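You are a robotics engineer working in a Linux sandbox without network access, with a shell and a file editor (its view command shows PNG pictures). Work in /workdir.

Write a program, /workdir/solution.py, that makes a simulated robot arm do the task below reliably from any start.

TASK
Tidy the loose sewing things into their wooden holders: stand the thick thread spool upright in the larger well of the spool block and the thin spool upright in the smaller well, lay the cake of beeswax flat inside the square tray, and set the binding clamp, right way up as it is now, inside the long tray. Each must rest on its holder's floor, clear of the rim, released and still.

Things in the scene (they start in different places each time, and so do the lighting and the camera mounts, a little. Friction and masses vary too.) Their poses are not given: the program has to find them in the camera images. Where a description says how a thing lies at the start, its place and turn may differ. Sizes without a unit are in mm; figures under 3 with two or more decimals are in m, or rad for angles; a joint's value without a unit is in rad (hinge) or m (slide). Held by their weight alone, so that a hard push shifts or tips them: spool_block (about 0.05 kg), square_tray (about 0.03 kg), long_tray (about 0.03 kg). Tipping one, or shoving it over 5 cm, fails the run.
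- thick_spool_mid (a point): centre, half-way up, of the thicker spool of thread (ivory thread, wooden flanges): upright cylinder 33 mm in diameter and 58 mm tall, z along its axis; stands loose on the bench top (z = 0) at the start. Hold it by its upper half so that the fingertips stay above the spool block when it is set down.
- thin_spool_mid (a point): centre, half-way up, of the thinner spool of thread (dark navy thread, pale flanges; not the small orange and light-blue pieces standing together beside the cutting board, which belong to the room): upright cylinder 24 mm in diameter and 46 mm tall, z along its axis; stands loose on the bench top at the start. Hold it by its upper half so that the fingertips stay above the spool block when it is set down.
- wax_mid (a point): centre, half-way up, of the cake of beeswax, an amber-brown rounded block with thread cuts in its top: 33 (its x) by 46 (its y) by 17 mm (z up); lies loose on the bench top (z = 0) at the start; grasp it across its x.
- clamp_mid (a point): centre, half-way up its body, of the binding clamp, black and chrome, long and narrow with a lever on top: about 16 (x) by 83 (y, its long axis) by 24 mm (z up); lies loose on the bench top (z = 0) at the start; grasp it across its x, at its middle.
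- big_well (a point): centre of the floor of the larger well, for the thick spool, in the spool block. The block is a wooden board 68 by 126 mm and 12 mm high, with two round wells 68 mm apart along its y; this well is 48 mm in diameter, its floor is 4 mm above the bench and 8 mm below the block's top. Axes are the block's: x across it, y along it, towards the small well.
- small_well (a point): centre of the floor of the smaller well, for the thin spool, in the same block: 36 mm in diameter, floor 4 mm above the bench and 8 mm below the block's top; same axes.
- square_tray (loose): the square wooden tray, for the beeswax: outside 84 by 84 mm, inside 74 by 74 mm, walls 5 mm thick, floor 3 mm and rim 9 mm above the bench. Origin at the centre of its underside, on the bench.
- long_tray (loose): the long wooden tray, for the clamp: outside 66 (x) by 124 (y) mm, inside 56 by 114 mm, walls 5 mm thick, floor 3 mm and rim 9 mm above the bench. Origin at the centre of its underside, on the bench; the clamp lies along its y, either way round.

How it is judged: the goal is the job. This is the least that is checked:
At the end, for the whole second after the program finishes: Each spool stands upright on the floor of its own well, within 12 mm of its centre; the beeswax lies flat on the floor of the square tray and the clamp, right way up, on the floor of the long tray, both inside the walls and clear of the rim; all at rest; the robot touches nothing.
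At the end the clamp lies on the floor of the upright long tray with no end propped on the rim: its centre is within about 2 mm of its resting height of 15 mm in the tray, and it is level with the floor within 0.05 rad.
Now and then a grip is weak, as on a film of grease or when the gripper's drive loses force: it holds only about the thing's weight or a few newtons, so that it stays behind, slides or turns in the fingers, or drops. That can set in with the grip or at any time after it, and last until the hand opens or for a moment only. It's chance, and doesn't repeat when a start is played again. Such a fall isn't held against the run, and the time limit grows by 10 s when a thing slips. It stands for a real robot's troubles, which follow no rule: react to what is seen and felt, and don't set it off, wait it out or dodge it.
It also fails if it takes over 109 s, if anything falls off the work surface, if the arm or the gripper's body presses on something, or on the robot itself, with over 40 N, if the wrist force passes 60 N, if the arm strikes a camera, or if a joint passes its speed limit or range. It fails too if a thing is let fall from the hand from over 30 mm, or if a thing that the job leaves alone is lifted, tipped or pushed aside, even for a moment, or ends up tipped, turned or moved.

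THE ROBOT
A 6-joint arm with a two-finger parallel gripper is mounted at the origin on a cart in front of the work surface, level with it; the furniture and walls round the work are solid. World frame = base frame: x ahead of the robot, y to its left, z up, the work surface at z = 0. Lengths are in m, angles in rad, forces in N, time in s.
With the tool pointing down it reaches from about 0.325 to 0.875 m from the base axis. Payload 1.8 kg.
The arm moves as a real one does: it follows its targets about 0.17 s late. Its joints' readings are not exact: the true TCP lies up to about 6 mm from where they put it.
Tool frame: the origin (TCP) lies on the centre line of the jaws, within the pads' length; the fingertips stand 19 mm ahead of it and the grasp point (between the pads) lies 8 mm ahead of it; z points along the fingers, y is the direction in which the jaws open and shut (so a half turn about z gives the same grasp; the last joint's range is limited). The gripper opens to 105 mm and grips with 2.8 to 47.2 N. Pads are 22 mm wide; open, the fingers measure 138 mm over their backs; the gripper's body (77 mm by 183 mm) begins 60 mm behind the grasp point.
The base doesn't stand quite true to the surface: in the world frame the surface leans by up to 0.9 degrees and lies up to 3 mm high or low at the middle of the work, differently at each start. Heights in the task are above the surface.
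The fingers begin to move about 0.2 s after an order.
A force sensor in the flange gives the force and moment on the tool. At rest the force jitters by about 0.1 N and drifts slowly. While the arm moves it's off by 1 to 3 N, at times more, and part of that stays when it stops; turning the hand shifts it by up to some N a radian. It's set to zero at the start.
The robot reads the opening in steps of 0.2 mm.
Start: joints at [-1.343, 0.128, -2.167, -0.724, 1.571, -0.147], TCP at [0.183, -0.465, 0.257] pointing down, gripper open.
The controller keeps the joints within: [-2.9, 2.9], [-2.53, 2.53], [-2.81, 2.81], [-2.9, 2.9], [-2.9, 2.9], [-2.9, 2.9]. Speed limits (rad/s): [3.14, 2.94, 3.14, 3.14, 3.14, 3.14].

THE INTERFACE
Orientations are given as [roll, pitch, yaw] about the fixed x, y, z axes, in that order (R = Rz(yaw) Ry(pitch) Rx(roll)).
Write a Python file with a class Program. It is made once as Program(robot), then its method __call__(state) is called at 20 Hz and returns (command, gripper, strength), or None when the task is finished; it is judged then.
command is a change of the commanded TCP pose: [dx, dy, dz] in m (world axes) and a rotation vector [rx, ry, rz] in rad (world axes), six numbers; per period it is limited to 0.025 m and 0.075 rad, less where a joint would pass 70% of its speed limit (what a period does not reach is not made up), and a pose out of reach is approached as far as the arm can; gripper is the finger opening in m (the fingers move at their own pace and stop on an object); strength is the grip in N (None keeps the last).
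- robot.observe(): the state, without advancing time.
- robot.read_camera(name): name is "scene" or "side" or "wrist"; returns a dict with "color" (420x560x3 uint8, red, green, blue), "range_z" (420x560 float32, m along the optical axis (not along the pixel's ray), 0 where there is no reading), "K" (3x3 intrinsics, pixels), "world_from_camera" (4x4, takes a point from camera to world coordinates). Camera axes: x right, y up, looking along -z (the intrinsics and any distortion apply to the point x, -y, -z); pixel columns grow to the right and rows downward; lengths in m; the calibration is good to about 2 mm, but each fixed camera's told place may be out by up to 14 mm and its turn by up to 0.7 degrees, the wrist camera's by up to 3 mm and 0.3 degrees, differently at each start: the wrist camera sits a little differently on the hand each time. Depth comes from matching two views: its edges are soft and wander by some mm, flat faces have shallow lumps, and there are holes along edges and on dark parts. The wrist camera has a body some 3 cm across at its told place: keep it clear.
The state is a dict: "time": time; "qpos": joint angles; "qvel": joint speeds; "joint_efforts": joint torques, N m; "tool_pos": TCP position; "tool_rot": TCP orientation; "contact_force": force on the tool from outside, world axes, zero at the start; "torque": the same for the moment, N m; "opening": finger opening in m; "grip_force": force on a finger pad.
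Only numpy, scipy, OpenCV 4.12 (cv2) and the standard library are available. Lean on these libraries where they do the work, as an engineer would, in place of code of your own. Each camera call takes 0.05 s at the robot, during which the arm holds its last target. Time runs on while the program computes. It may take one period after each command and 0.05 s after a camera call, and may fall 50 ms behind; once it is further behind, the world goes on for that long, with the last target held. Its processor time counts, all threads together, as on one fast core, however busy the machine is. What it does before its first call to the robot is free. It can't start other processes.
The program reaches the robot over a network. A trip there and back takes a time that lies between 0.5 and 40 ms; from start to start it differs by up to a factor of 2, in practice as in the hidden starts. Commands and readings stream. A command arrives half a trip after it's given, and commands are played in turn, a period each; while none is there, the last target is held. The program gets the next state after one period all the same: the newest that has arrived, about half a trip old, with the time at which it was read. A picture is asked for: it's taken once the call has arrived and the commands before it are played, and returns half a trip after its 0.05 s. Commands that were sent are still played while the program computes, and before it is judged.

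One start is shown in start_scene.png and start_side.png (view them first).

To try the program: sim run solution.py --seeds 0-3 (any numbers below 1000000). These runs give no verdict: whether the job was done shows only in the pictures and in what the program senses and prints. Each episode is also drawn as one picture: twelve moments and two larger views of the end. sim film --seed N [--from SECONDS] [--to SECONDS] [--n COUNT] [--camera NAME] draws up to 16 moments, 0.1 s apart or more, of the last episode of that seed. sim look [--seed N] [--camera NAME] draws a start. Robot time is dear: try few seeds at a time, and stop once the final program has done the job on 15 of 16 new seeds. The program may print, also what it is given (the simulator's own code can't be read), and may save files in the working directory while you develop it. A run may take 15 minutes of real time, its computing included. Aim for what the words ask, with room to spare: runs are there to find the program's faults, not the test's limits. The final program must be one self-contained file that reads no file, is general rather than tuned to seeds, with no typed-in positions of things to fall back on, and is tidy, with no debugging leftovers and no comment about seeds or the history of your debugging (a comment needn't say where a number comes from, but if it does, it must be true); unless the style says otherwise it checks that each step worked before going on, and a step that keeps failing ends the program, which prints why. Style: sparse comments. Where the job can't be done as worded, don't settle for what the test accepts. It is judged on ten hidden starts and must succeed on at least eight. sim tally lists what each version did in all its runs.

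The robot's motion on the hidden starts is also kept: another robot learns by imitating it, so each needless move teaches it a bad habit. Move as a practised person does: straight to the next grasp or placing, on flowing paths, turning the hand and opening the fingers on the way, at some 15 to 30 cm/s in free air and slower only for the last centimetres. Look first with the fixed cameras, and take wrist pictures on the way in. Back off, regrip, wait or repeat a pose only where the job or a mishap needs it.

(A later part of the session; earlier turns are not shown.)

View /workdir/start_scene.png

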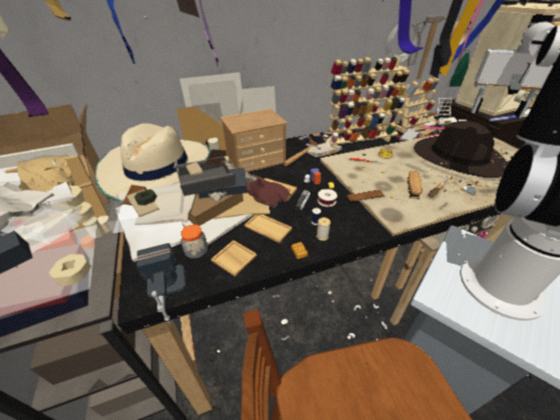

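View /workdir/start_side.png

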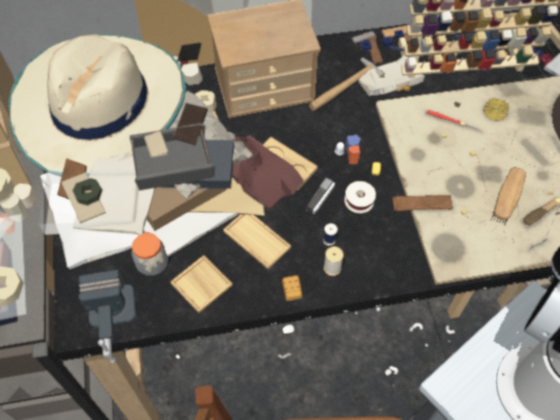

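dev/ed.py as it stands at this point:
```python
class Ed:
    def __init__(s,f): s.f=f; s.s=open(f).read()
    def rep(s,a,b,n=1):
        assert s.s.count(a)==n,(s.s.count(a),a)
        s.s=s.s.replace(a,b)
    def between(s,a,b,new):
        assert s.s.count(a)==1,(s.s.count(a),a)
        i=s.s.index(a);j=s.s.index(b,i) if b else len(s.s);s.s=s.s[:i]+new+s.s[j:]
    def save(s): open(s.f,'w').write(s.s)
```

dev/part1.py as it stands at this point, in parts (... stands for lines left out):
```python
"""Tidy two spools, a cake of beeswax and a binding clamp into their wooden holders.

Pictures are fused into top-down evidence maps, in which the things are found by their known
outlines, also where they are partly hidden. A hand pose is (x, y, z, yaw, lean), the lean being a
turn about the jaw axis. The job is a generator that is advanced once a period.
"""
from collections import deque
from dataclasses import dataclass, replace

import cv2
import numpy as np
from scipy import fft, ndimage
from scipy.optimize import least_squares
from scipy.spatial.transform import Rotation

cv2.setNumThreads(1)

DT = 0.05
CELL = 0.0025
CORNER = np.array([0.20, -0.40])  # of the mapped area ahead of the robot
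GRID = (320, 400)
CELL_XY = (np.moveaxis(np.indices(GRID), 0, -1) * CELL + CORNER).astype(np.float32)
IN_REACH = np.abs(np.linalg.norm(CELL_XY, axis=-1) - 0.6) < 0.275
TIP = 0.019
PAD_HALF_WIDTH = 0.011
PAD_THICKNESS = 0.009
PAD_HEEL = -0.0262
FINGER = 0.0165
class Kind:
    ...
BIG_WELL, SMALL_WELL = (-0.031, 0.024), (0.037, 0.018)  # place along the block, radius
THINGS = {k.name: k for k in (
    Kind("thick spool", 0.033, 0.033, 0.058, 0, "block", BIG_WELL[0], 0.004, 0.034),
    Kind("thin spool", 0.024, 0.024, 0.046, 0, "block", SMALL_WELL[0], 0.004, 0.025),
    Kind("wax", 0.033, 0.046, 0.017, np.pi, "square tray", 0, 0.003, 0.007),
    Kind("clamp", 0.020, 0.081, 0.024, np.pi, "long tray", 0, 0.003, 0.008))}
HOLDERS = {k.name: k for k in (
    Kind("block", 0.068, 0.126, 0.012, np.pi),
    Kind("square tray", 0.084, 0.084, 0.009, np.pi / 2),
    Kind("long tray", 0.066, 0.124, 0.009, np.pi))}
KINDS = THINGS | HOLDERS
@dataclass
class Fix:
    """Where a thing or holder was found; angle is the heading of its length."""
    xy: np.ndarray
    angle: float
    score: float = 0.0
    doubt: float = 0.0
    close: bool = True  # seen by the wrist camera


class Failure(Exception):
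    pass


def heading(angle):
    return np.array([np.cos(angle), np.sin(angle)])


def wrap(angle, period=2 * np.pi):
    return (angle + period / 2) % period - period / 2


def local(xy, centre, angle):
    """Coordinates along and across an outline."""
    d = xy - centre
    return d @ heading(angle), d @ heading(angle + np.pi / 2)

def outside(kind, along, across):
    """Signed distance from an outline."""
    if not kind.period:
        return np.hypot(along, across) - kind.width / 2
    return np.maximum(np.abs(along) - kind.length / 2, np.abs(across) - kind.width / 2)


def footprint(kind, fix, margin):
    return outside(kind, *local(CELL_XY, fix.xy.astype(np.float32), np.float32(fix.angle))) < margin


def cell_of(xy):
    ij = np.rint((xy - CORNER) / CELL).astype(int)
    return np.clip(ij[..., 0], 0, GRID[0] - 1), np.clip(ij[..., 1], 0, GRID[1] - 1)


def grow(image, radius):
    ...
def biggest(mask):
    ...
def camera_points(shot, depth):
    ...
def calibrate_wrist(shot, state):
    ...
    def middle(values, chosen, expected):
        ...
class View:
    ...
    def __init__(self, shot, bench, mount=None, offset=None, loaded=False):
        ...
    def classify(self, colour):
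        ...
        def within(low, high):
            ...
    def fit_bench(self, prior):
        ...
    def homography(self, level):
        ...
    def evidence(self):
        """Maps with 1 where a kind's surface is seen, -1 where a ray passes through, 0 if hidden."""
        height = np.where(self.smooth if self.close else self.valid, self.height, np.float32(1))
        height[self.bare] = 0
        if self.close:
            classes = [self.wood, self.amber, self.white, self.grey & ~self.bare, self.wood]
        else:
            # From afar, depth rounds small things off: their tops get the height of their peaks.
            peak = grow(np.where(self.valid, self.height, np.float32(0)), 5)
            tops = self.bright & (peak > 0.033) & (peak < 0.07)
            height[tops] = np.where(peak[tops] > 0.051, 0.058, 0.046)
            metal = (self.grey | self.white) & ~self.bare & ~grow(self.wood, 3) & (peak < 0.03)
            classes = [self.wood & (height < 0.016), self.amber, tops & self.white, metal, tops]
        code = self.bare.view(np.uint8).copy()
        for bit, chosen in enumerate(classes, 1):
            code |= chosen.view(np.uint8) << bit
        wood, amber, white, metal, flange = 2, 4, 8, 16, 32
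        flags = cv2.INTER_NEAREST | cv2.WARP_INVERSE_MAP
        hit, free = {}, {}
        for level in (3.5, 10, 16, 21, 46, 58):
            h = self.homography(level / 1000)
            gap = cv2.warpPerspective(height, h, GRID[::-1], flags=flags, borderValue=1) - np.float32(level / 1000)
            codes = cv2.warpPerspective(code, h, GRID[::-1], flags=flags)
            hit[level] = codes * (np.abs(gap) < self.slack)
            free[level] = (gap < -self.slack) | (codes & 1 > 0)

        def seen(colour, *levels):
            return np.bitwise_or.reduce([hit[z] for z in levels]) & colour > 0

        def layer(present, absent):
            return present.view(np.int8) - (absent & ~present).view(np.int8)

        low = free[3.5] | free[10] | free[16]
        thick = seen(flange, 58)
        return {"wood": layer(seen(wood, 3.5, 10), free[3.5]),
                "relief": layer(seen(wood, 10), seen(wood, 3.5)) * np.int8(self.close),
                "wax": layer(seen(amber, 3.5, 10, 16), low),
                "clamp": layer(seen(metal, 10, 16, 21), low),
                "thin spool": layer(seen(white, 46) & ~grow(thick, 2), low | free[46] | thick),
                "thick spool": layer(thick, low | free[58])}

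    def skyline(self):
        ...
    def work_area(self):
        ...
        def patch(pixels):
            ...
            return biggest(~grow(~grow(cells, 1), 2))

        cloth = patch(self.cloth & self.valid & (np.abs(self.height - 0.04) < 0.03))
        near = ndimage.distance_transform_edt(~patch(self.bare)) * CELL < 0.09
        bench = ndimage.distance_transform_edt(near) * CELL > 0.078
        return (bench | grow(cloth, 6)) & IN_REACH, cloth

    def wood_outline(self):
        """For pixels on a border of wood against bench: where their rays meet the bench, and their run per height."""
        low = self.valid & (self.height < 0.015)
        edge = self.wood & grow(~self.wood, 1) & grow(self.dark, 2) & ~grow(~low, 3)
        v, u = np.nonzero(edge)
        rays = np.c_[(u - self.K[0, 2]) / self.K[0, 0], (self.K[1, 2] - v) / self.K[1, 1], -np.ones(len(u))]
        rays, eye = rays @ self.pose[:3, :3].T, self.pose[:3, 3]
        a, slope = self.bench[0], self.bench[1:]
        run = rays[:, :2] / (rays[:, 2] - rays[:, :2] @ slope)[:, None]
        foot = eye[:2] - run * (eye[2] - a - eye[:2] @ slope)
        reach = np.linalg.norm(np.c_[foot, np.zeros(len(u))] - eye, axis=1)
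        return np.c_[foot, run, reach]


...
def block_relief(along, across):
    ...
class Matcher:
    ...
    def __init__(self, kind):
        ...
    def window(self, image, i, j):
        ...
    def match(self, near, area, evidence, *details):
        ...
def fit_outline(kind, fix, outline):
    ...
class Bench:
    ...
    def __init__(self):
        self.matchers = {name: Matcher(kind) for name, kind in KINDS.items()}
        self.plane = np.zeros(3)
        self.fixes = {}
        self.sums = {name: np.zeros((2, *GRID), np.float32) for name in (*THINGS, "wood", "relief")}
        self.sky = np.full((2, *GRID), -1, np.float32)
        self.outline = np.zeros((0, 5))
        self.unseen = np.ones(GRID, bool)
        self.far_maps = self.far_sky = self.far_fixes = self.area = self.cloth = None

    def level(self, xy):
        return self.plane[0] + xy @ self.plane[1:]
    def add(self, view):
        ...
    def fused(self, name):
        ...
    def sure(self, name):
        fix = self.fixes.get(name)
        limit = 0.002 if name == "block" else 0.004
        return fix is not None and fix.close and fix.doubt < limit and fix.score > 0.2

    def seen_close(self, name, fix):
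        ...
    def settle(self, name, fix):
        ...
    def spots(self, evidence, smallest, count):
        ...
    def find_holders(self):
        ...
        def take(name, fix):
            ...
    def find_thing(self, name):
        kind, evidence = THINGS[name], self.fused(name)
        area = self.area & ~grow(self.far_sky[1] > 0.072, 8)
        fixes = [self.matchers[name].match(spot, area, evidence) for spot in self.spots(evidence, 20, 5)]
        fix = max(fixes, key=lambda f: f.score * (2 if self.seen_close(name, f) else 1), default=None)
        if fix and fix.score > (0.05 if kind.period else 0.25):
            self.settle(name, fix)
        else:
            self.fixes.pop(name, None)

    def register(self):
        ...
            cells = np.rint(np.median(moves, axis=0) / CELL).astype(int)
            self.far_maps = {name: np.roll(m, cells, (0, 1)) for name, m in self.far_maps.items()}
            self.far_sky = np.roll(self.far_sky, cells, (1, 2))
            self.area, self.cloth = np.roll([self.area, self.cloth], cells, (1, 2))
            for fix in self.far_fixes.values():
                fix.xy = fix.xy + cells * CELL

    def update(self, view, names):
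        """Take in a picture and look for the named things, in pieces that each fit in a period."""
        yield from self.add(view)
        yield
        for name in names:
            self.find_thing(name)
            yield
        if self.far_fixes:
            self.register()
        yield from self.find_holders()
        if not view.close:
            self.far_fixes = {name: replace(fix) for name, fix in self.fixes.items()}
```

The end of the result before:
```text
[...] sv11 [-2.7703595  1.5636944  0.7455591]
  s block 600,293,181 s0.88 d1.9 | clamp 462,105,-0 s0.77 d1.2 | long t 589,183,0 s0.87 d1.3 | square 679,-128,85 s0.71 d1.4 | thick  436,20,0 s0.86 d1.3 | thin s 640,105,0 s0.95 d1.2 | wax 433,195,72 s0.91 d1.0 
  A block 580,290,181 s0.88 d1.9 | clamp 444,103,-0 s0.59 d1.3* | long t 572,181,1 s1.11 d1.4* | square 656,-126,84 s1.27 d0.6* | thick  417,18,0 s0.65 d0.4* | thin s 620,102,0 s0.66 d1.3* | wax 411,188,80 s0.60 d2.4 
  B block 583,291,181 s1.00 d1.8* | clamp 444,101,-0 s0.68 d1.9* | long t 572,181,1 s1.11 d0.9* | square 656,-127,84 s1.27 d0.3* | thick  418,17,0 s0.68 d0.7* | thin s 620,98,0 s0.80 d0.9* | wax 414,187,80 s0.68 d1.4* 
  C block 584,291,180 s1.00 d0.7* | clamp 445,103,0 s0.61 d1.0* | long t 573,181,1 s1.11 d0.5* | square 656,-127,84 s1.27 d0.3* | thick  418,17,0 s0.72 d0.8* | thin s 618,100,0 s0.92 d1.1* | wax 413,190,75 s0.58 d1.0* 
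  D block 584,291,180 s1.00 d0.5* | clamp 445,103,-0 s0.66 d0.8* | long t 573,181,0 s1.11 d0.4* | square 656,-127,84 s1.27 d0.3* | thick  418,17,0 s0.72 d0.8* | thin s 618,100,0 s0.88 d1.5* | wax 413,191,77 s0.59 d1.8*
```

```bash
cd /workdir/dev; python3 - <<'E'
from ed import Ed
e=Ed('part1.py')
e.rep("~self.bare & ~grow(self.wood, 3) & (peak","~self.bare & ~grow(self.bright & self.wood, 3) & ~broad & (peak")
e.rep("            metal = (self.grey","            broad = grow(~grow(~self.bright, 4), 8)\n            metal = (self.grey")
e.rep("from collections import deque\nfrom dataclasses import dataclass, replace","import time\nfrom collections import deque\nfrom dataclasses import dataclass, replace\nfrom itertools import product")
e.rep("from scipy.spatial.transform","from scipy.spatial import cKDTree\nfrom scipy.spatial.transform")
e.rep('''    close: bool = True  # seen by the wrist camera
''','''    close: bool = True  # seen by the wrist camera
    base: float = 0.0  # height of its underside
    lying: bool = False
''')
e.rep('''class Failure(Exception):
    pass
''','''class Failure(Exception):
    """The job can't go on."""


class Mishap(Exception):
    """A step went wrong and can be tried again."""


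class Bump(Mishap):
    """The hand or its load touched something too early."""
''')
e.rep('''def footprint(kind, fix, margin):
''','''def footprint(kind, fix, margin):
    if fix.lying:
        kind = replace(kind, length=kind.height, period=np.pi)
''')
e.rep('''def cell_of(xy):''','''def top_line(kind, flip):
    """Corners (along, up) of a thing's upper side, seen from the side."""
    if kind.name != "clamp":
        return np.array([[-kind.length / 2, kind.height], [kind.length / 2, kind.height]])
    line = np.array([[-40, 19], [10, 23], [13, 28], [35, 28], [37, 22], [40, 21]]) / 1000
    return line[::-1] * [-1, 1] if flip else line


def cell_of(xy):''')
e.rep('''    def wood_outline(self):''','''    def shows(self, kind, fix, flip):
        """Whether the thing's top is where it should be; None if that is out of sight."""
        along, across = np.meshgrid(np.linspace(-0.35, 0.35, 15) * kind.length, np.linspace(-0.25, 0.25, 5) * kind.width)
        xy = fix.xy + along.reshape(-1, 1) * heading(fix.angle) + across.reshape(-1, 1) * heading(fix.angle + np.pi / 2)
        tops = fix.base + np.interp(along.ravel(), *top_line(kind, flip).T)
        world = np.c_[xy, tops + self.bench[0] + xy @ self.bench[1:]]
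        pixels = (world - self.pose[:3, 3]) @ self.pose[:3, :3] * [1, -1, -1] @ self.K.T
        u, v = np.rint(pixels[:, :2] / pixels[:, 2:]).astype(int).T
        inside = (u >= 0) & (u < self.height.shape[1]) & (v >= 0) & (v < self.height.shape[0])
        u, v = u[inside], v[inside]
        gaps = self.height[v, u] - tops[inside]
        gaps = gaps[self.valid[v, u] & ~self.cloth[v, u] & (gaps < 0.013)]
        return np.mean(np.abs(gaps) < 0.003) > 0.5 if len(gaps) > 35 else None

    def wood_outline(self):''')
e.rep("        self.unseen = np.ones(GRID, bool)\n","        self.unseen = np.ones(GRID, bool)\n        self.placed = {}\n        self.strays = {}  # for a thing that got loose: where, and the heights without it\n        self.updates = 0\n")
e.rep("and fix.score > 0.2\n","and fix.score > (0.4 if name == \"block\" else 0.22)\n")
e.rep('''        fixes = [self.matchers''','''        for other, fix in self.placed.items():
            area &= ~footprint(THINGS[other], fix, 0.012)
        fixes = [self.matchers''')
e.between("    def update(self",None,'''    def find_stray(self, name, view):
        """Find a thing that got loose, however it lies, as something new of about its size."""
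        kind, (last, before) = THINGS[name], self.strays[name]
        points, heights = view.points[view.smooth & ~view.cloth], view.height[view.smooth & ~view.cloth]
        cells = cell_of(points[:, :2])
        new = (heights > before[cells] + 0.005) & (heights > 0.011) & (heights < 0.08) & self.area[cells]
        points, heights, cells = points[new, :2], heights[new], (cells[0][new], cells[1][new])
        marked = np.zeros(GRID, bool)
        marked[cells] = True
        count, labels = cv2.connectedComponents(grow(marked, 1).view(np.uint8))
        labels, found = labels[cells], []
        for label in np.flatnonzero(np.bincount(labels, minlength=count) > 150):
            xy, up = points[labels == label], heights[labels == label]
            top = np.percentile(up, 93)
            lying = not kind.period and top < kind.height - 0.004
            upper = xy[up > top - (0.45 * kind.width if lying else 0.012 if name == "clamp" else 0.007)]
            centre, (length, width), degrees = cv2.minAreaRect(upper * np.float32(1000))
            if length < width:
                length, width, degrees = width, length, degrees + 90
            size = np.array([length, width]) / 1000
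            if np.all(np.abs(size - [kind.height if lying else kind.length, kind.width]) < [0.011, 0.012]):
                base = max(top - (kind.width if lying else top_line(kind, False)[:, 1].max()) - 0.0005, 0)
                found.append(Fix(np.array(centre) / 1000, np.radians(degrees), 1.0, 0.001, True, base, lying))
        if found:
            self.fixes[name] = min(found, key=lambda f: np.linalg.norm(f.xy - last))
        return bool(found)

    def erase(self, sky, name):
        """Take a thing out of a height map."""
        kind, fix = THINGS[name], self.fixes[name]
        sky[..., footprint(kind, fix, 0.007)] *= sky[..., footprint(kind, fix, 0.007)] > fix.base + kind.height + 0.009

    def forget(self, name):
        """A thing has been taken up, or is no longer where it was."""
        self.erase(self.sky, name)
        self.erase(self.far_sky, name)
        self.sums[name][:] = self.far_maps[name][:] = 0
        self.far_fixes.pop(name, None)
        self.placed.pop(name, None)
        del self.fixes[name]

    def heights(self):
        """Height maps with and without cloth; the fixed camera's soft depth counts for tall or unseen parts."""
        sky = np.maximum(self.sky, self.far_sky * (self.unseen | (self.far_sky > 0.066)))
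        for name, fix in self.placed.items():
            sky = np.maximum(sky, footprint(THINGS[name], fix, 0.002) * np.float32(fix.base + THINGS[name].height))
        return np.maximum(sky, 0)

    def update(self, view, names):
        """Take in a picture and look for the named things, in pieces that each fit in a period."""
        yield from self.add(view)
        yield
        for name in names:
            if name not in self.strays:
                self.find_thing(name)
            elif not self.find_stray(name, view) and not self.sure(name):
                self.find_thing(name)
            yield
        if self.far_fixes:
            self.register()
        yield from self.find_holders()
        if not view.close:
            self.far_fixes = {name: replace(fix) for name, fix in self.fixes.items()}
        self.updates += 1
''')
e.save()
E
cat > part2.py <<'E'


# ---------------------------------------------------------------- the hand

SHOULDER, UPPER_ARM, FOREARM, WRIST_LINK, WRIST_OFFSET, HAND = 0.277, 0.3937, 0.3212, 0.2038, 0.0731, 0.1972
FLANGE = 0.164  # from the force sensor to the TCP
STICTION = 0.0013  # the arm ends a descent this far above its target
GRIP = 18.0


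def orientation(poses):
    yaw, lean = poses[..., 3], poses[..., 4]
    cy, sy, cl, sl = np.cos(yaw), np.sin(yaw), np.cos(lean), np.sin(lean)
    rows = [[cy * cl, sy, cy * sl], [sy * cl, -cy, sy * sl], [sl, 0 * yaw, -cl]]
    return np.moveaxis(np.array(rows), (0, 1), (-2, -1))


def reachable(poses):
    """Whether the joints allow these poses, with the wrist clear of the base and the bench."""
    axes = orientation(poses)
    wrist = poses[:, :3] - HAND * axes[:, :, 2]
    q1 = np.arctan2(wrist[:, 1], wrist[:, 0]) - np.arcsin(WRIST_OFFSET / np.hypot(wrist[:, 0], wrist[:, 1]))
    radial = heading(q1).T
    out, up = np.einsum("ni,nij->nj", radial, axes[:, :2]), axes[:, 2]
    pitch = np.arctan2(-up[:, 2], out[:, 2])
    link = out * np.sin(pitch)[:, None] + up * np.cos(pitch)[:, None]
    q6 = q1 - poses[:, 3] + wrap(np.arctan2(-link[:, 1], link[:, 0]) - q1 + poses[:, 3])
    r = (wrist[:, :2] * radial).sum(1) - WRIST_LINK * np.sin(pitch)
    z = wrist[:, 2] - WRIST_LINK * np.cos(pitch)
    bend = (r ** 2 + (z - SHOULDER) ** 2 - UPPER_ARM ** 2 - FOREARM ** 2) / (2 * UPPER_ARM * FOREARM)
    elbow = np.arccos(np.clip(bend, -1, 1))
    q2 = np.arctan2(r, z - SHOULDER) - np.arctan2(FOREARM * np.sin(elbow), UPPER_ARM + FOREARM * np.cos(elbow))
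    q4 = pitch - q2 - elbow
    return (np.abs(q6) < 2.8) & (np.abs(q4) < 2.75) & (elbow > 0.35) & (elbow < 2.72) & (r > 0.14) & (z > 0.12)


def lattice(xs, ys, zs):
    return np.array(list(product(xs, ys, zs)))


BODY = np.r_[lattice([-0.0385, 0.0385], np.linspace(-0.0915, 0.0915, 21), [-0.052, -0.085, -0.12]),
             lattice(np.linspace(-0.029, 0.029, 7), [-0.0915, -0.07, 0.07, 0.0915], [-0.052]),
             lattice([0.06, 0.08, 0.1], [0, 0.019, 0.038], [-0.114]),
             lattice([-0.045, 0.045], [-0.03, 0, 0.03], [-0.16, -0.2, -0.24])]


def fingers(opening):
    across = opening / 2 + np.linspace(0, FINGER, 4)
    return lattice(np.linspace(-PAD_HALF_WIDTH, PAD_HALF_WIDTH, 4), np.r_[across, -across], [TIP, -0.005, -0.03])


@dataclass
class Hold:
    """How a thing sits in the jaws: the middle of its underside in the tool frame, and the lean that levels it."""
    foot: np.ndarray
    lean: float
    flip: bool = False

    def points(self, kind):
        box = lattice(np.linspace(-0.5, 0.5, 9) * kind.length, np.array([-0.5, 0, 0.5]) * kind.width, [0, kind.height])
        return self.foot + box @ orientation(np.array([0, 0, 0, 0, self.lean]))


def measure_hold(view, kind, hold):
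    """Fit the thing's side profile to what is seen between the pads; None if it isn't there."""
    between = cv2.inRange(view.in_tool, (-0.06, -0.004, -0.045), (0.06, 0.004, 0.07)) > 0
    points = view.in_tool[between & view.sharp & ~view.cloth & (view.height > 0.014)][:, ::2].astype(float)
    if len(points) < 80:
        return None
    points = points[::len(points) // 200 + 1]
    fits = []
    for slide, turn in ((0, 0), (0.01, 0), (0.004, 0.4), (0.004, -0.4)):
        for flip in (False, True) if kind.name == "clamp" else (False,):
            top = top_line(kind, flip)
            corners = np.r_[[[top[0, 0], 0]], top, [[top[-1, 0], 0]]]
            profile = cKDTree(np.concatenate([np.linspace(a, b, 120) for a, b in zip(corners, corners[1:])]))

            def misses(p):
                along, down = local(points, p[:2], p[2])
                return profile.query(np.c_[along, -down])[0]

            start = np.array([hold.foot[0], hold.foot[2] + slide, hold.lean + turn])
            p = least_squares(misses, start, loss="cauchy", f_scale=0.001, x_scale=[1, 1, 40], max_nfev=14).x
            fits.append((np.mean(misses(p) < 0.0018), Hold(np.array([p[0], 0, p[1]]), p[2], flip)))
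        share, best = max(fits, key=lambda f: f[0])
        if share > 0.65:
            break
    if share < 0.35:
        return None
    return replace(best, lean=hold.lean) if abs(best.lean - hold.lean) < 0.04 else best


class Clearance:
    """How the hand clears what stands on the bench."""

    def __init__(self, bench, picking=None, placing=None):
        self.bench = bench
        everything, firm = bench.heights()
        self.skyline = grow(everything, 6)
        if picking:
            bench.erase(firm, picking)
        if placing:
            firm[footprint(HOLDERS[placing], bench.fixes[placing], 0.006) & (firm < 0.016)] = 0
        self.rings = [grow(firm, radius) for radius in (1, 3, 6)]

    def depths(self, poses, points, maps):
        """How deep each pose's lowest point is in each map."""
        world = poses[:, None, :3] + points @ orientation(poses).transpose(0, 2, 1)
        cells, heights = cell_of(world[..., :2]), world[..., 2] - self.bench.level(world[..., :2])
        return np.array([(m[cells] - heights).max(1) for m in maps])

    def cost(self, poses, opening):
        cost = np.where(reachable(poses), 0, 1000.0)
        for points, weights, give in ((BODY, (6, 2, 0.5), -0.004), (fingers(opening), (3, 1, 0.15), 0.001)):
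            depths = np.maximum(self.depths(poses, points, self.rings) - give, 0)
            cost += weights @ (np.minimum(depths / 0.004, 1) + 15 * depths)
        return cost

    def route(self, start, goal, points, overlook=False):
        """Waypoints on an arch from start to above goal, clear of the skyline."""
        span = np.linalg.norm(goal[:2] - start[:2])
        share = np.linspace(0, 1, 33)
        poses = start + share[:, None] * (goal - start)
        z = poses[:, 2] + self.depths(poses, np.r_[BODY, points], [self.skyline])[0] + 0.014
        z[0], z[-1] = max(z[0], start[2]), max(z[-1] + 0.01, goal[2] + 0.035)
        if overlook:
            z[(1 - share) * span > 0.13] = np.maximum(z[(1 - share) * span > 0.13], 0.2)
        z[16] = max(z[16], (z[0] + z[-1]) / 2 + 0.06 * span * (not overlook))
        hull = [0]
        while hull[-1] < 32:
            k = hull[-1]
            hull.append(32 - np.argmax(((z[k + 1:] - z[k]) / (share[k + 1:] - share[k]))[::-1]))
        poses[:, 2] = z
        return [(poses[k], 0.27 if k else 0.18) for k in hull]


class Arm:
    """Runs a point along waypoints and commands a running mean of it, which rounds the corners."""

    BLEND = np.array([1, 2, 3, 4, 3, 2, 1]) / 16
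    TURN_RATE, LEAN_RATE = 1.3, 0.7

    def __init__(self, state):
        self.commanded = np.r_[state["tool_pos"], state["tool_rot"][2], 0.0]
        self.stop_at(self.commanded)

    def stop_at(self, pose):
        self.lead, self.path = pose.copy(), []
        self.trail = deque([pose.copy()] * len(self.BLEND), len(self.BLEND))

    def duration(self, change, speed):
        return max(np.linalg.norm(change[:3]) / speed, abs(change[3]) / self.TURN_RATE, abs(change[4]) / self.LEAN_RATE)

    def time_left(self):
        starts = [self.lead] + [pose for pose, _ in self.path]
        return sum(self.duration(pose - start, speed) for start, (pose, speed) in zip(starts, self.path))

    def resting(self):
        return not self.path and np.allclose(self.trail[0], self.lead)

    def step(self):
        left = DT
        while self.path and left > 0:
            goal, speed = self.path[0]
            needed = self.duration(goal - self.lead, speed)
            self.lead = self.path.pop(0)[0] if needed <= left else self.lead + (goal - self.lead) * left / needed
            left -= needed
        self.trail.append(self.lead)
        old, self.commanded = self.commanded, self.BLEND @ np.array(self.trail)
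        move = self.commanded[:3] - old[:3]
        move *= min(1, 0.024 / max(np.linalg.norm(move), 1e-9))
        self.commanded[:3] = old[:3] + move
        return np.r_[move, Rotation.from_matrix(orientation(self.commanded) @ orientation(old).T).as_rotvec()]


def raised(pose, height):
    return pose + [0, 0, height, 0, 0]


def pick_poses(kind, fix, level, near_yaw):
    """Candidate grasps, and the hold that each one gives."""
    if kind.period or fix.lying:
        yaws = near_yaw + wrap(fix.angle - near_yaw, np.pi) + np.pi * np.arange(-1, 2)
    else:
        yaws = near_yaw + np.arange(-9, 10) * np.pi / 12
    leans = (-np.pi / 4, np.pi / 4) if fix.lying else (0, -0.25, 0.25, -0.45, 0.45)
    poses, holds = [], []
    for yaw, lean in product(yaws, leans):
        ahead = np.r_[heading(yaw), 0]
        foot = np.r_[fix.xy, level + fix.base]
        drop = TIP * np.cos(lean) + PAD_HALF_WIDTH * abs(np.sin(lean))  # from the TCP to the lowest fingertip corner
        if fix.lying:
            tcp = foot + [0, 0, drop + max(kind.width / 2 - 0.011, 0.003)] - np.sign(lean) * 0.012 * ahead
            foot = foot + [0, 0, kind.width / 2] + np.sign(lean) * kind.height / 2 * ahead
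        else:
            low = kind.grip - 0.006 * abs(lean) * (1 if kind.period else 2)
            tcp = foot + [0, 0, low + drop] - (0.013 if kind.period else 0.008) * np.sin(lean) * ahead
        poses.append(np.r_[tcp, yaw, lean])
        holds.append(Hold((foot - tcp) @ orientation(poses[-1]), -lean if fix.lying else lean))
    return np.array(poses), holds


def seat_of(kind, holder):
    return holder.xy + kind.seat * heading(holder.angle)


def place_choices(kind, holder, near_yaw):
    """Candidate (yaw, shift along the holder, shift across it)."""
    if not kind.period:
        return lattice(near_yaw + np.arange(-10, 11) * np.pi / 12, [0], [0])
    period = HOLDERS[kind.holder].period
    yaws = near_yaw + wrap(holder.angle - near_yaw, period) + np.arange(-np.pi, 3.2, period)
    return lattice(yaws, (0, -0.009, 0.009), (0, -0.009, 0.009))


def place_poses(kind, holder, level, hold, choices):
    poses = np.zeros((len(choices), 5))
    poses[:, 3], poses[:, 4] = choices[:, 0], hold.lean
    poses[:, :2] = seat_of(kind, holder) + choices[:, 1:] @ heading(holder.angle + np.array([0, np.pi / 2]))
    poses[:, 2] = level + kind.floor
    poses[:, :3] -= orientation(poses) @ hold.foot
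    return poses


# ---------------------------------------------------------------- the job

class Program:
    def __init__(self, robot):
        self.bench = Bench()
        self.robot = robot
        self.job = self.tidy()
        self.thoughts = deque()
        self.wrenches = deque(maxlen=16)
        self.opening = 0.105
        self.todo = list(THINGS)
        self.tries = dict.fromkeys(THINGS, 0)
        self.bumps = []
        self.peeks = [1.4, 0.3, -0.8]  # ways to look under the cloth, as turns from the way out from the base
        self.state = self.arm = self.mount = self.offset = None
        self.held = self.hold = self.held_width = self.unchecked = None

    def __call__(self, state):
        began = time.process_time()
        self.state = state
        self.wrenches.append(np.r_[state["contact_force"], state["torque"]])
        self.arm = self.arm or Arm(state)
        while self.thoughts and time.process_time() - began < 0.022:
            if next(self.thoughts[0], "over") == "over":
                self.thoughts.popleft()
        try:
            next(self.job)
        except StopIteration:
            return None
        except Failure as reason:
            print("Stopped:", reason)
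            return None
        return self.arm.step(), self.opening, GRIP

    # sensing

    def push(self):
        """Force and moment that have come up within the last half second."""
        return self.wrenches[-1] - np.median(list(self.wrenches)[:7], axis=0)

    def actual(self):
        return np.r_[self.state["tool_pos"], self.arm.commanded[3:]]

    def look(self):
        shot = self.robot.read_camera("wrist")
        view = View(shot, self.bench.plane, self.mount, self.offset, loaded=bool(self.held))
        if self.held:
            self.check_hold(view)
        if self.unchecked:
            self.check_placed(view)
        self.thoughts.append(self.bench.update(view, [name for name in self.todo if name != self.held]))

    def check_hold(self, view):
        hold = measure_hold(view, THINGS[self.held], self.hold)
        if hold is None:
            raise Mishap("it is no longer between the fingers")
        self.hold = hold

    def check_placed(self, view):
        name, flip, before = self.unchecked
        self.unchecked = None
        fix = self.bench.placed[name]
        if view.shows(THINGS[name], fix, flip) in (True, None):
            return
        self.bench.strays[name] = fix.xy, before
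        if not (self.bench.find_stray(name, view) and self.seated(name)):
            print(f"The {name} does not sit right in its holder.")
            self.bench.fixes[name] = fix
            self.bench.forget(name)
            self.todo.append(name)

    def seated(self, name):
        """Whether a thing that was found again rests on its holder's floor."""
        kind, fix, holder = THINGS[name], self.bench.fixes[name], self.bench.fixes[THINGS[name].holder]
        if fix.lying or abs(fix.base - kind.floor) > 0.002:
            return False
        if not kind.period:
            return np.linalg.norm(fix.xy - seat_of(kind, holder)) < 0.009
        corners = lattice([-kind.length / 2, kind.length / 2], [-kind.width / 2, kind.width / 2], [0])[:, :2]
        corners = fix.xy + corners @ heading(fix.angle + np.array([0, np.pi / 2]))
        return outside(HOLDERS[kind.holder], *local(corners, holder.xy, holder.angle)).max() < -0.004

    # moving

    def tick(self, limit=18.0):
        """Let a period pass, watching for knocks and for a lost load."""
        yield
        if np.linalg.norm(self.push()[:3]) > limit:
            self.wrench = self.push()
            self.arm.stop_at(raised(self.actual(), 0.002))
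            raise Bump("the hand met something")
        if self.held and self.state["opening"] < self.held_width - 0.005:
            raise Mishap("it slipped from the fingers")

    def wait(self, seconds=0.0):
        """Until the arm has come to rest and the pictures are worked through."""
        while not self.arm.resting():
            yield from self.tick()
        for _ in range(round(seconds / DT)):
            yield from self.tick()
        while self.thoughts:
            yield from self.tick()

    def travel(self, aim, opening, overlook=False):
        """Go to above the pose that aim() gives, taking pictures and following what they show."""
        arm, start = self.arm, self.actual()
        goal, updates = None, -1
        marks = [1.3, 0.75, 0.15] if overlook else [0.2]
        leaving = bool(self.held or self.unchecked)
        while goal is None or arm.path or self.thoughts or leaving:
            if updates != self.bench.updates:
                updates, old, goal = self.bench.updates, goal, aim()
                if old is None or np.linalg.norm(goal[:3] - old[:3]) > 0.012 or np.abs(goal - old)[3:].max() > 0.15:
                    load = self.hold.points(THINGS[self.held]) if self.held else fingers(self.state["opening"])
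                    arm.path = Clearance(self.bench).route(arm.lead, goal, np.r_[load, fingers(opening)], overlook)
                else:
                    path = arm.path or [(arm.lead, 0.1)]
                    arm.path = [(pose + (goal - old) * (k + 1) / len(path), speed) for k, (pose, speed) in enumerate(path)]
            clear = self.actual()[2] > start[2] + 0.03 or arm.resting()
            if leaving and clear:
                leaving = False
                marks = [m for m in marks if arm.time_left() > m + 0.25]
                self.look()
            elif not leaving and marks and arm.time_left() < marks[0] and not self.thoughts:
                marks.pop(0)
                self.look()
            if not leaving and not self.held:
                self.opening = opening
            yield from self.tick()
        return aim()

    def descend(self, goal, slow, press=0.0):
        """Straight down onto goal, gently for the last stretch; returns just before the arm is there."""
        lead = self.arm.lead
        above = np.r_[goal[:2], max(lead[2] - 0.008, goal[2] + slow), goal[3:]]
        self.arm.path = [(above, 0.14), (raised(goal, slow), 0.14), (raised(goal, -STICTION - press), 0.05)]
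        patience = 8
        while self.actual()[2] > goal[2] + 0.0025 and patience:
            patience -= self.arm.resting()
            yield from self.tick(7.0 if self.actual()[2] < lead[2] - 0.005 else 18.0)

    def back_off(self, height):
        self.arm.path = [(raised(self.arm.lead, height), 0.15)]
        while not self.arm.resting():
            yield
        self.wrenches.clear()
        yield from self.wait(0.15)

    # planning

    def shunned(self, poses):
        """Extra cost for poses like those in which the hand has met something."""
        cost = np.zeros(len(poses))
        for bump in self.bumps:
            cost += 5 * (np.abs(poses - bump) < [0.012, 0.012, 1, 0.4, 0.15]).all(1)
        return cost

    def plan_place(self, kind, hold, yaw, room):
        holder = self.bench.fixes[kind.holder]
        choices = place_choices(kind, holder, yaw)
        poses = place_poses(kind, holder, self.bench.level(holder.xy), hold, choices)
        cost = room.cost(poses, kind.width + 0.007) + self.shunned(poses) + 25 * np.abs(choices[:, 1:]).sum(1)
        return choices, poses[:, 3], cost

    def plan_pick(self, name):
        """Cost, yaw, lean and opening of the best grasp, with its placing taken into account."""
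        kind, fix, here = THINGS[name], self.bench.fixes[name], self.arm.lead
        room = Clearance(self.bench, name, kind.holder)
        poses, holds = pick_poses(kind, fix, self.bench.level(fix.xy), here[3])
        openings = np.minimum(kind.width + np.array([0.018, 0.011]) + 3 * max(fix.doubt - 0.002, 0), 0.1)
        costs = np.array([room.cost(poses, opening) + extra for opening, extra in zip(openings, (0, 0.5))])
        costs += 0.4 * np.abs(poses[:, 3] - here[3]) + 2.5 * np.abs(poses[:, 4]) + self.shunned(poses)
        for lean in np.unique(poses[:, 4]):
            alike = np.flatnonzero(poses[:, 4] == lean)
            _, yaws, cost = self.plan_place(kind, holds[alike[0]], here[3], room)
            costs[:, alike] += (cost + 0.4 * np.abs(yaws - poses[alike, 3:4])).min(1)
        narrow, k = np.unravel_index(costs.argmin(), costs.shape)
        return costs.min() + 3 * np.linalg.norm(fix.xy - here[:2]), poses[k, 3], poses[k, 4], openings[narrow]

    def known(self, name):
        """Well enough to set off for it."""
        fix = self.bench.fixes.get(name)
        if fix is None or self.bench.sure(name):
            return fix is not None
        return not self.peeks or (fix.score > 0.6 if name in HOLDERS else fix.score > 0.45 and not fix.close)

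    def choose(self):
        """The handiest thing that can be tidied now, with its grasp."""
        plans = {}
        for name in list(self.todo):
            if self.known(name) and self.known(THINGS[name].holder):
                plans[name] = self.plan_pick(name)
                yield
        return min(plans.items(), key=lambda plan: plan[1][0], default=(None, None))

    # steps

    def peek(self):
        """Look under the cloth from a low angle."""
        cloth, here = CELL_XY[self.bench.cloth], self.arm.lead
        if not len(cloth):
            raise Failure("something is out of sight, and there is no cloth to look under")
        middle = cloth.mean(0)
        outward = np.arctan2(middle[1], middle[0]) + self.peeks.pop(0)
        poses, costs = [], []
        for swing, aside, back, z in product((-0.2, 0, 0.2), (-0.03, 0, 0.03), (0.07, 0.1, 0.13), (0.07, 0.09, 0.11, 0.14)):
            way = outward + swing
            edge = np.percentile((cloth - middle) @ heading(way), 2)
            xy = middle + (edge - back) * heading(way) + aside * heading(way + np.pi / 2)
            poses.append([*xy, z, wrap(way + np.pi), -0.5])
            costs.append(4 * (z + 0.08) / (back + 0.17) + 15 * abs(aside) + abs(swing))
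        poses = np.array(poses)
        room = Clearance(self.bench)
        blocked = room.depths(poses, np.r_[BODY, fingers(0.105)], [room.skyline])[0] > -0.008
        costs = np.array(costs) + 100 * (blocked | ~reachable(poses))
        if costs.min() < 100:
            goal = poses[costs.argmin()]
            yield from self.travel(lambda: goal, 0.105, overlook=np.linalg.norm(goal[:2] - here[:2]) > 0.35)
            self.arm.path = [(goal, 0.14)]
            yield from self.wait(0.1)
            self.look()
            yield from self.wait()

    def pick(self, name, yaw, lean, opening):
        kind, bench = THINGS[name], self.bench
        fix, hold = bench.fixes[name], None

        def aim():
            nonlocal fix, hold
            if np.linalg.norm(bench.fixes.get(name, Fix(fix.xy + 1, 0)).xy - fix.xy) < 0.05:
                fix = bench.fixes[name]
            poses, holds = pick_poses(kind, fix, bench.level(fix.xy), yaw)
            k = np.abs(poses[:, 3:] - [yaw, lean]).sum(1).argmin()
            hold = holds[k]
            return poses[k]

        goal = yield from self.travel(aim, opening, overlook=bench.unseen.all())
        if not bench.sure(name) or name in bench.strays:
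            yield from self.wait(0.1)
            self.look()
            yield from self.wait()
            goal = aim()
        if fix is not bench.fixes.get(name) or not (fix.close and self.known(name)):
            raise Mishap("it is not clearly seen from above")
        if Clearance(bench, name).cost(goal[None], opening)[0] > 2:
            _, yaw, lean, opening = self.plan_pick(name)
            if np.abs(aim() - goal).max() > 0.01:
                goal = yield from self.travel(aim, opening)
            self.opening = opening
        self.goal = goal
        while abs(self.state["opening"] - opening) > 0.015:
            yield from self.tick()
        yield from self.descend(goal, 0.012)
        self.opening = 0.0
        widths = deque(maxlen=3)
        for _ in range(30):
            yield
            widths.append(self.state["opening"])
            if len(widths) == 3 and np.ptp(widths) < 0.0005 and (self.state["grip_force"] > 5 or widths[0] < opening - 0.007):
                break
        foot = goal[:3] + orientation(goal) @ hold.foot
        bench.forget(name)
        bench.strays[name] = fix.xy, grow(bench.heights()[1], 2)
        if abs(widths[-1] - kind.width) > 0.007:
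            self.opening = opening
            yield from self.wait(0.4)
            raise Mishap(f"the fingers closed to {widths[-1] * 1000:.0f} mm")
        self.held, self.held_width = name, widths[-1]
        self.hold = replace(hold, foot=(foot - self.actual()[:3]) @ orientation(goal) * [1, 0, 1])

    def place(self, name):
        kind, bench = THINGS[name], self.bench
        holder, nudge, choice = bench.fixes[kind.holder], np.zeros(5), None

        def aim():
            nonlocal holder, choice
            before, holder = holder, bench.fixes.setdefault(kind.holder, holder)
            turn = wrap(holder.angle - before.angle)
            room = Clearance(bench, placing=kind.holder)
            choices, yaws, cost = self.plan_place(kind, self.hold, self.arm.lead[3] if choice is None else choice[0], room)
            cost += 0.4 * np.abs(yaws - self.arm.lead[3])
            if choice is not None and abs(turn) < 0.3:
                cost[np.abs(choices - choice).sum(1).argmin()] -= 0.6
            choice = choices[cost.argmin()]
            return place_poses(kind, holder, bench.level(holder.xy), self.hold, choice[None])[0] + nudge

        for _ in range(4):
            goal = yield from self.travel(aim, self.held_width)
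            if not bench.sure(kind.holder) and self.peeks:
                yield from self.back_off(0.05)
                self.look()
                yield from self.wait()
                goal = yield from self.travel(aim, self.held_width)
            hold = self.hold
            try:
                yield from self.descend(goal, 0.014, press=0.0005)
                break
            except Bump:
                gap, force, moment = self.actual()[2] - goal[2], self.wrench[:3], self.wrench[3:]
                if gap < 0.004:
                    break
                print(f"The {name} was stopped {gap * 1000:.0f} mm above its seat.")
                lever = orientation(goal) @ (hold.foot + [0, 0, FLANGE])
                touch = (lever[2] * force[:2] + [-moment[1], moment[0]]) / max(force[2], 1) - lever[:2]
                yield from self.back_off(0.03)
                self.look()
                if np.linalg.norm(self.hold.foot - hold.foot) > gap / 2:
                    continue
                if gap < 0.012 and np.linalg.norm(touch) < kind.length / 2 + 0.012:
                    nudge[:2] -= (0.008 if kind.period else 0.005) * touch / np.linalg.norm(touch)
                else:
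                    self.bumps.append(goal)
        else:
            raise Failure(f"the {name} won't go down into the {kind.holder}")
        self.held = None
        self.opening = self.held_width + (0.007 if kind.period else 0.014)
        before = grow(bench.heights()[1], 2)
        bench.placed[name] = Fix((goal[:3] + orientation(goal) @ hold.foot)[:2], goal[3], base=kind.floor)
        self.todo.remove(name)
        self.unchecked = name, hold.flip, before

    def let_go(self):
        for _ in range(20):
            if self.state["opening"] > self.held_width + 0.002:
                return
            yield
        raise Failure("the fingers won't open")

    def find_again(self, name):
        """Rise until the place where a thing got loose is in view."""
        bench, here = self.bench, self.actual()
        if self.held:
            self.held = None
            bench.strays[name] = here[:2], bench.strays[name][1]
        self.opening = max(self.opening, self.held_width or 0, THINGS[name].width + 0.018)
        self.arm.path = []
        for height in (0.12, 0.26):
            self.arm.path = [(np.r_[self.arm.lead[:2], max(height, self.arm.lead[2]), self.arm.lead[3], 0], 0.2)]
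            self.wrenches.clear()
            yield from self.wait(0.15)
            self.look()
            yield from self.wait()
            if bench.sure(name):
                break
            self.opening = 0.105
        if bench.sure(name) and name in bench.strays and self.seated(name):
            bench.placed[name] = bench.fixes[name]
            self.todo.remove(name)

    def tidy(self):
        self.mount, self.offset = calibrate_wrist(self.robot.read_camera("wrist"), self.state)
        view = View(self.robot.read_camera("side"), np.zeros(3))
        for _ in self.bench.update(view, list(THINGS)):
            pass
        while self.todo or self.unchecked:
            name, plan = yield from self.choose()
            if self.unchecked:
                yield from self.let_go()
            if name:
                try:
                    self.goal = None
                    yield from self.pick(name, *plan[1:])
                    yield from self.place(name)
                except Mishap as mishap:
                    print(f"The {name}: {mishap}.")
                    self.tries[name] += 1
                    if self.tries[name] > 4:
                        raise Failure(f"too many mishaps with the {name}")
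                    if isinstance(mishap, Bump) and self.goal is not None:
                        self.bumps.append(self.goal)
                    yield from self.find_again(name)
            elif self.todo and self.peeks:
                yield from self.peek()
            elif self.unchecked:
                self.arm.path = [(raised(self.arm.lead, 0.07), 0.18)]
                yield from self.wait(0.1)
                self.look()
                yield from self.wait()
            else:
                missing = [n for name in self.todo for n in (name, THINGS[name].holder) if n not in self.bench.fixes]
                raise Failure(f"can't find the {' or the '.join(missing)}")
E
cat part1.py part2.py > ../solution.py
cat > mk.py <<'E'
# builds a logging copy of the solution
s=open('/workdir/solution.py').read()
open('/workdir/dev/dbg.py','w').write(s+'''

import pickle, os, traceback
np.set_printoptions(precision=4,suppress=True,linewidth=200)
_P=Program; _mh=measure_hold; _shows=View.shows
def measure_hold(view,kind,hold):
    t=time.process_time();h=_mh(view,kind,hold)
    print('    hold',hold.foot[::2]*1000,'->',h and (np.round(h.foot[::2]*1000,1),round(float(h.lean),3),h.flip),int(1000*(time.process_time()-t)),'ms');return h
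def _s(self,*a):
    r=_shows(self,*a);print('    shows',r);return r
View.shows=_s
class Rec:
    def __init__(s,r,p): s.r=r;s.p=p
    def read_camera(s,n):
        c=s.r.read_camera(n);s.p.pics.append(dict(c,name=n,st=s.p.state,held=s.p.held,tag='%.1f'%s.p.state['time'],todo=list(s.p.todo)));return c
class Program(_P):
    def __init__(s,r):
        s.pics=[];s.log=[];super().__init__(Rec(r,s))
    def fx(s): return ' | '.join('%s %.0f,%.0f,%.0f s%.2f d%.1f%s%s'%(n[:5],*(f.xy*1000),np.degrees(f.angle),f.score,f.doubt*1000,'*' if s.bench.sure(n) else '',' b%.0f L%d'%(f.base*1000,f.lying) if f.base or f.lying else '') for n,f in sorted(s.bench.fixes.items()))
    def pick(s,name,*a):
        print('%.1f pick'%s.state['time'],name,np.round(a,3),s.fx());yield from super().pick(name,*a)
        print('%.1f  held'%s.state['time'],s.held_width,round(s.state['grip_force'],1))
    def peek(s):
        print('%.1f peek'%s.state['time'],s.fx());yield from super().peek();print('   at',s.arm.lead,s.state['qpos'].round(2))
    def descend(s,goal,*a,**k):
        print('%.1f  down'%s.state['time'],goal);yield from super().descend(goal,*a,**k)
    def let_go(s):
        yield from super().let_go();print('%.1f  released, push'%s.state['time'],s.push()[:3].round(1))
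    def __call__(s,st):
        t=time.process_time()
        try: c=super().__call__(st)
        except Exception: print(traceback.format_exc());c=None
        s.log.append((st,s.arm.commanded.copy(),s.opening,s.held,time.process_time()-t))
        if c is None:
            print('end %.1f'%st['time'],s.fx())
            pickle.dump((s.pics,s.log),open('/workdir/data/run_%d.pkl'%os.getpid(),'wb'))
        return c
''')
E
cat > go.sh <<'E'
#!/bin/bash
# usage: go.sh seeds...
cd /workdir; python3 dev/mk.py
for s in "$@"; do sim run dev/dbg.py --seeds $s > data/out$s.txt 2>&1; mv data/run_*.pkl data/r$s.pkl; cp $(grep -o '/workdir/pics/.*png' data/out$s.txt) pics/s$s.png; grep -v '^1 run\|drawn' data/out$s.txt | cut -c1-330; done
E
chmod +x go.sh; ./go.sh 13
```

```text
seed 13: ran (27.59 s, 0.07 s of it while the program computed)
  peaks (forces smoothed over 0.04 s; joint_speed as a share of its limit): {'wrist_N': 4.35, 'joint_speed': 0.37}
  printed:
    0.4 pick thick spool [-1.196  0.     0.051] block 521,308,185 s0.99 d1.7 | clamp 563,97,29 s0.56 d1.9 | long  678,-40,174 s0.87 d2.5 | squar 520,184,80 s0.99 d1.2 | thick 388,137,0 s0.49 d1.1 | thin  480,100,0 s0.81 d0.0 | wax 410,205,112 s0.86 d0.8
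    3.8  down [ 0.3975  0.1351  0.0517 -1.196   0.    ]
    5.1  held 0.031959 18.0
        hold [-0.4913 53.3841] -> (array([-2.3, 53. ]), 0.0, False) 8 ms
        hold [-2.3467 52.9757] -> (array([-2.2, 53.1]), 0.0, False) 11 ms
    6.8  down [ 0.7182 -0.0391  0.051  -0.1488  0.    ]
    7.8  released, push [-0.   0.4  0.1]
    7.8 pick thin spool [-0.149  0.     0.042] block 685,-35,174 s1.29 d0.4* | clamp 568,95,20 s0.39 d1.2* | long  529,310,5 s0.93 d1.4 | squar 528,187,82 s1.35 d0.3* | thin  488,102,0 s0.50 d1.0* | wax 418,205,113 s0.49 d0.7
        shows True
    9.2  down [ 0.4875  0.1021  0.041  -0.1488  0.    ]
    10.5  held 0.022914 18.0
        hold [-0.7105 44.2659] -> (array([-1.2, 43.9]), 0.0, False) 11 ms
    11.6  down [ 0.6503 -0.0311  0.0422 -0.1488  0.    ]
    12.6  released, push [-1.   0.3  0.1]
    12.6 pick clamp [0.368 0.    0.038] block 686,-35,173 s1.29 d0.2* | clamp 568,96,21 s0.42 d2.1* | long  528,308,5 s0.95 d1.4 | squar 528,187,82 s1.35 d0.2* | wax 418,205,113 s0.49 d0.7
        shows True
    13.4  down [0.5685 0.0956 0.023  0.3685 0.    ]
    14.9  held 0.015879 17.9
        hold [ 0.5533 26.7872] -> (array([ 2.6, 27.1]), 0.0, False) 19 ms
        hold [ 2.5939 27.1161] -> (array([ 2.7, 27.2]), 0.0, False) 19 ms
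    16.2  down [0.5257 0.3113 0.0274 0.0999 0.    ]
    17.2  released, push [-0.3 -0.2  0.8]
    17.2 peek block 686,-35,173 s1.29 d0.2* | long  528,312,6 s1.44 d0.4* | squar 528,187,82 s1.35 d0.2* | wax 419,205,118 s0.40 d1.5
        shows True
       at [ 0.6488 -0.0843  0.09   -1.5953 -0.5   ] [-0.38  0.77 -1.72 -0.74  2.04  1.17]
    20.9 pick wax [-1.143  0.     0.051] block 686,-35,173 s1.29 d0.2* | long  529,311,5 s1.44 d0.2* | squar 528,187,82 s1.35 d0.2* | wax 419,205,114 s0.72 d1.6*
    22.4  down [ 0.4183  0.2052  0.0246 -1.1324  0.    ]
    23.6  held 0.030954000000000002 17.9
        hold [-0.5105 26.0729] -> (array([-3.1, 26.8]), 0.0, False) 11 ms
    24.4  down [ 0.5279  0.1835  0.0267 -1.7164  0.    ]
    25.3  released, push [ 0.1 -0.1  0.3]
        shows True
    end 26.3 block 686,-35,173 s1.29 d0.2* | long  529,311,5 s1.44 d0.2* | squar 528,186,82 s1.35 d0.1*
```

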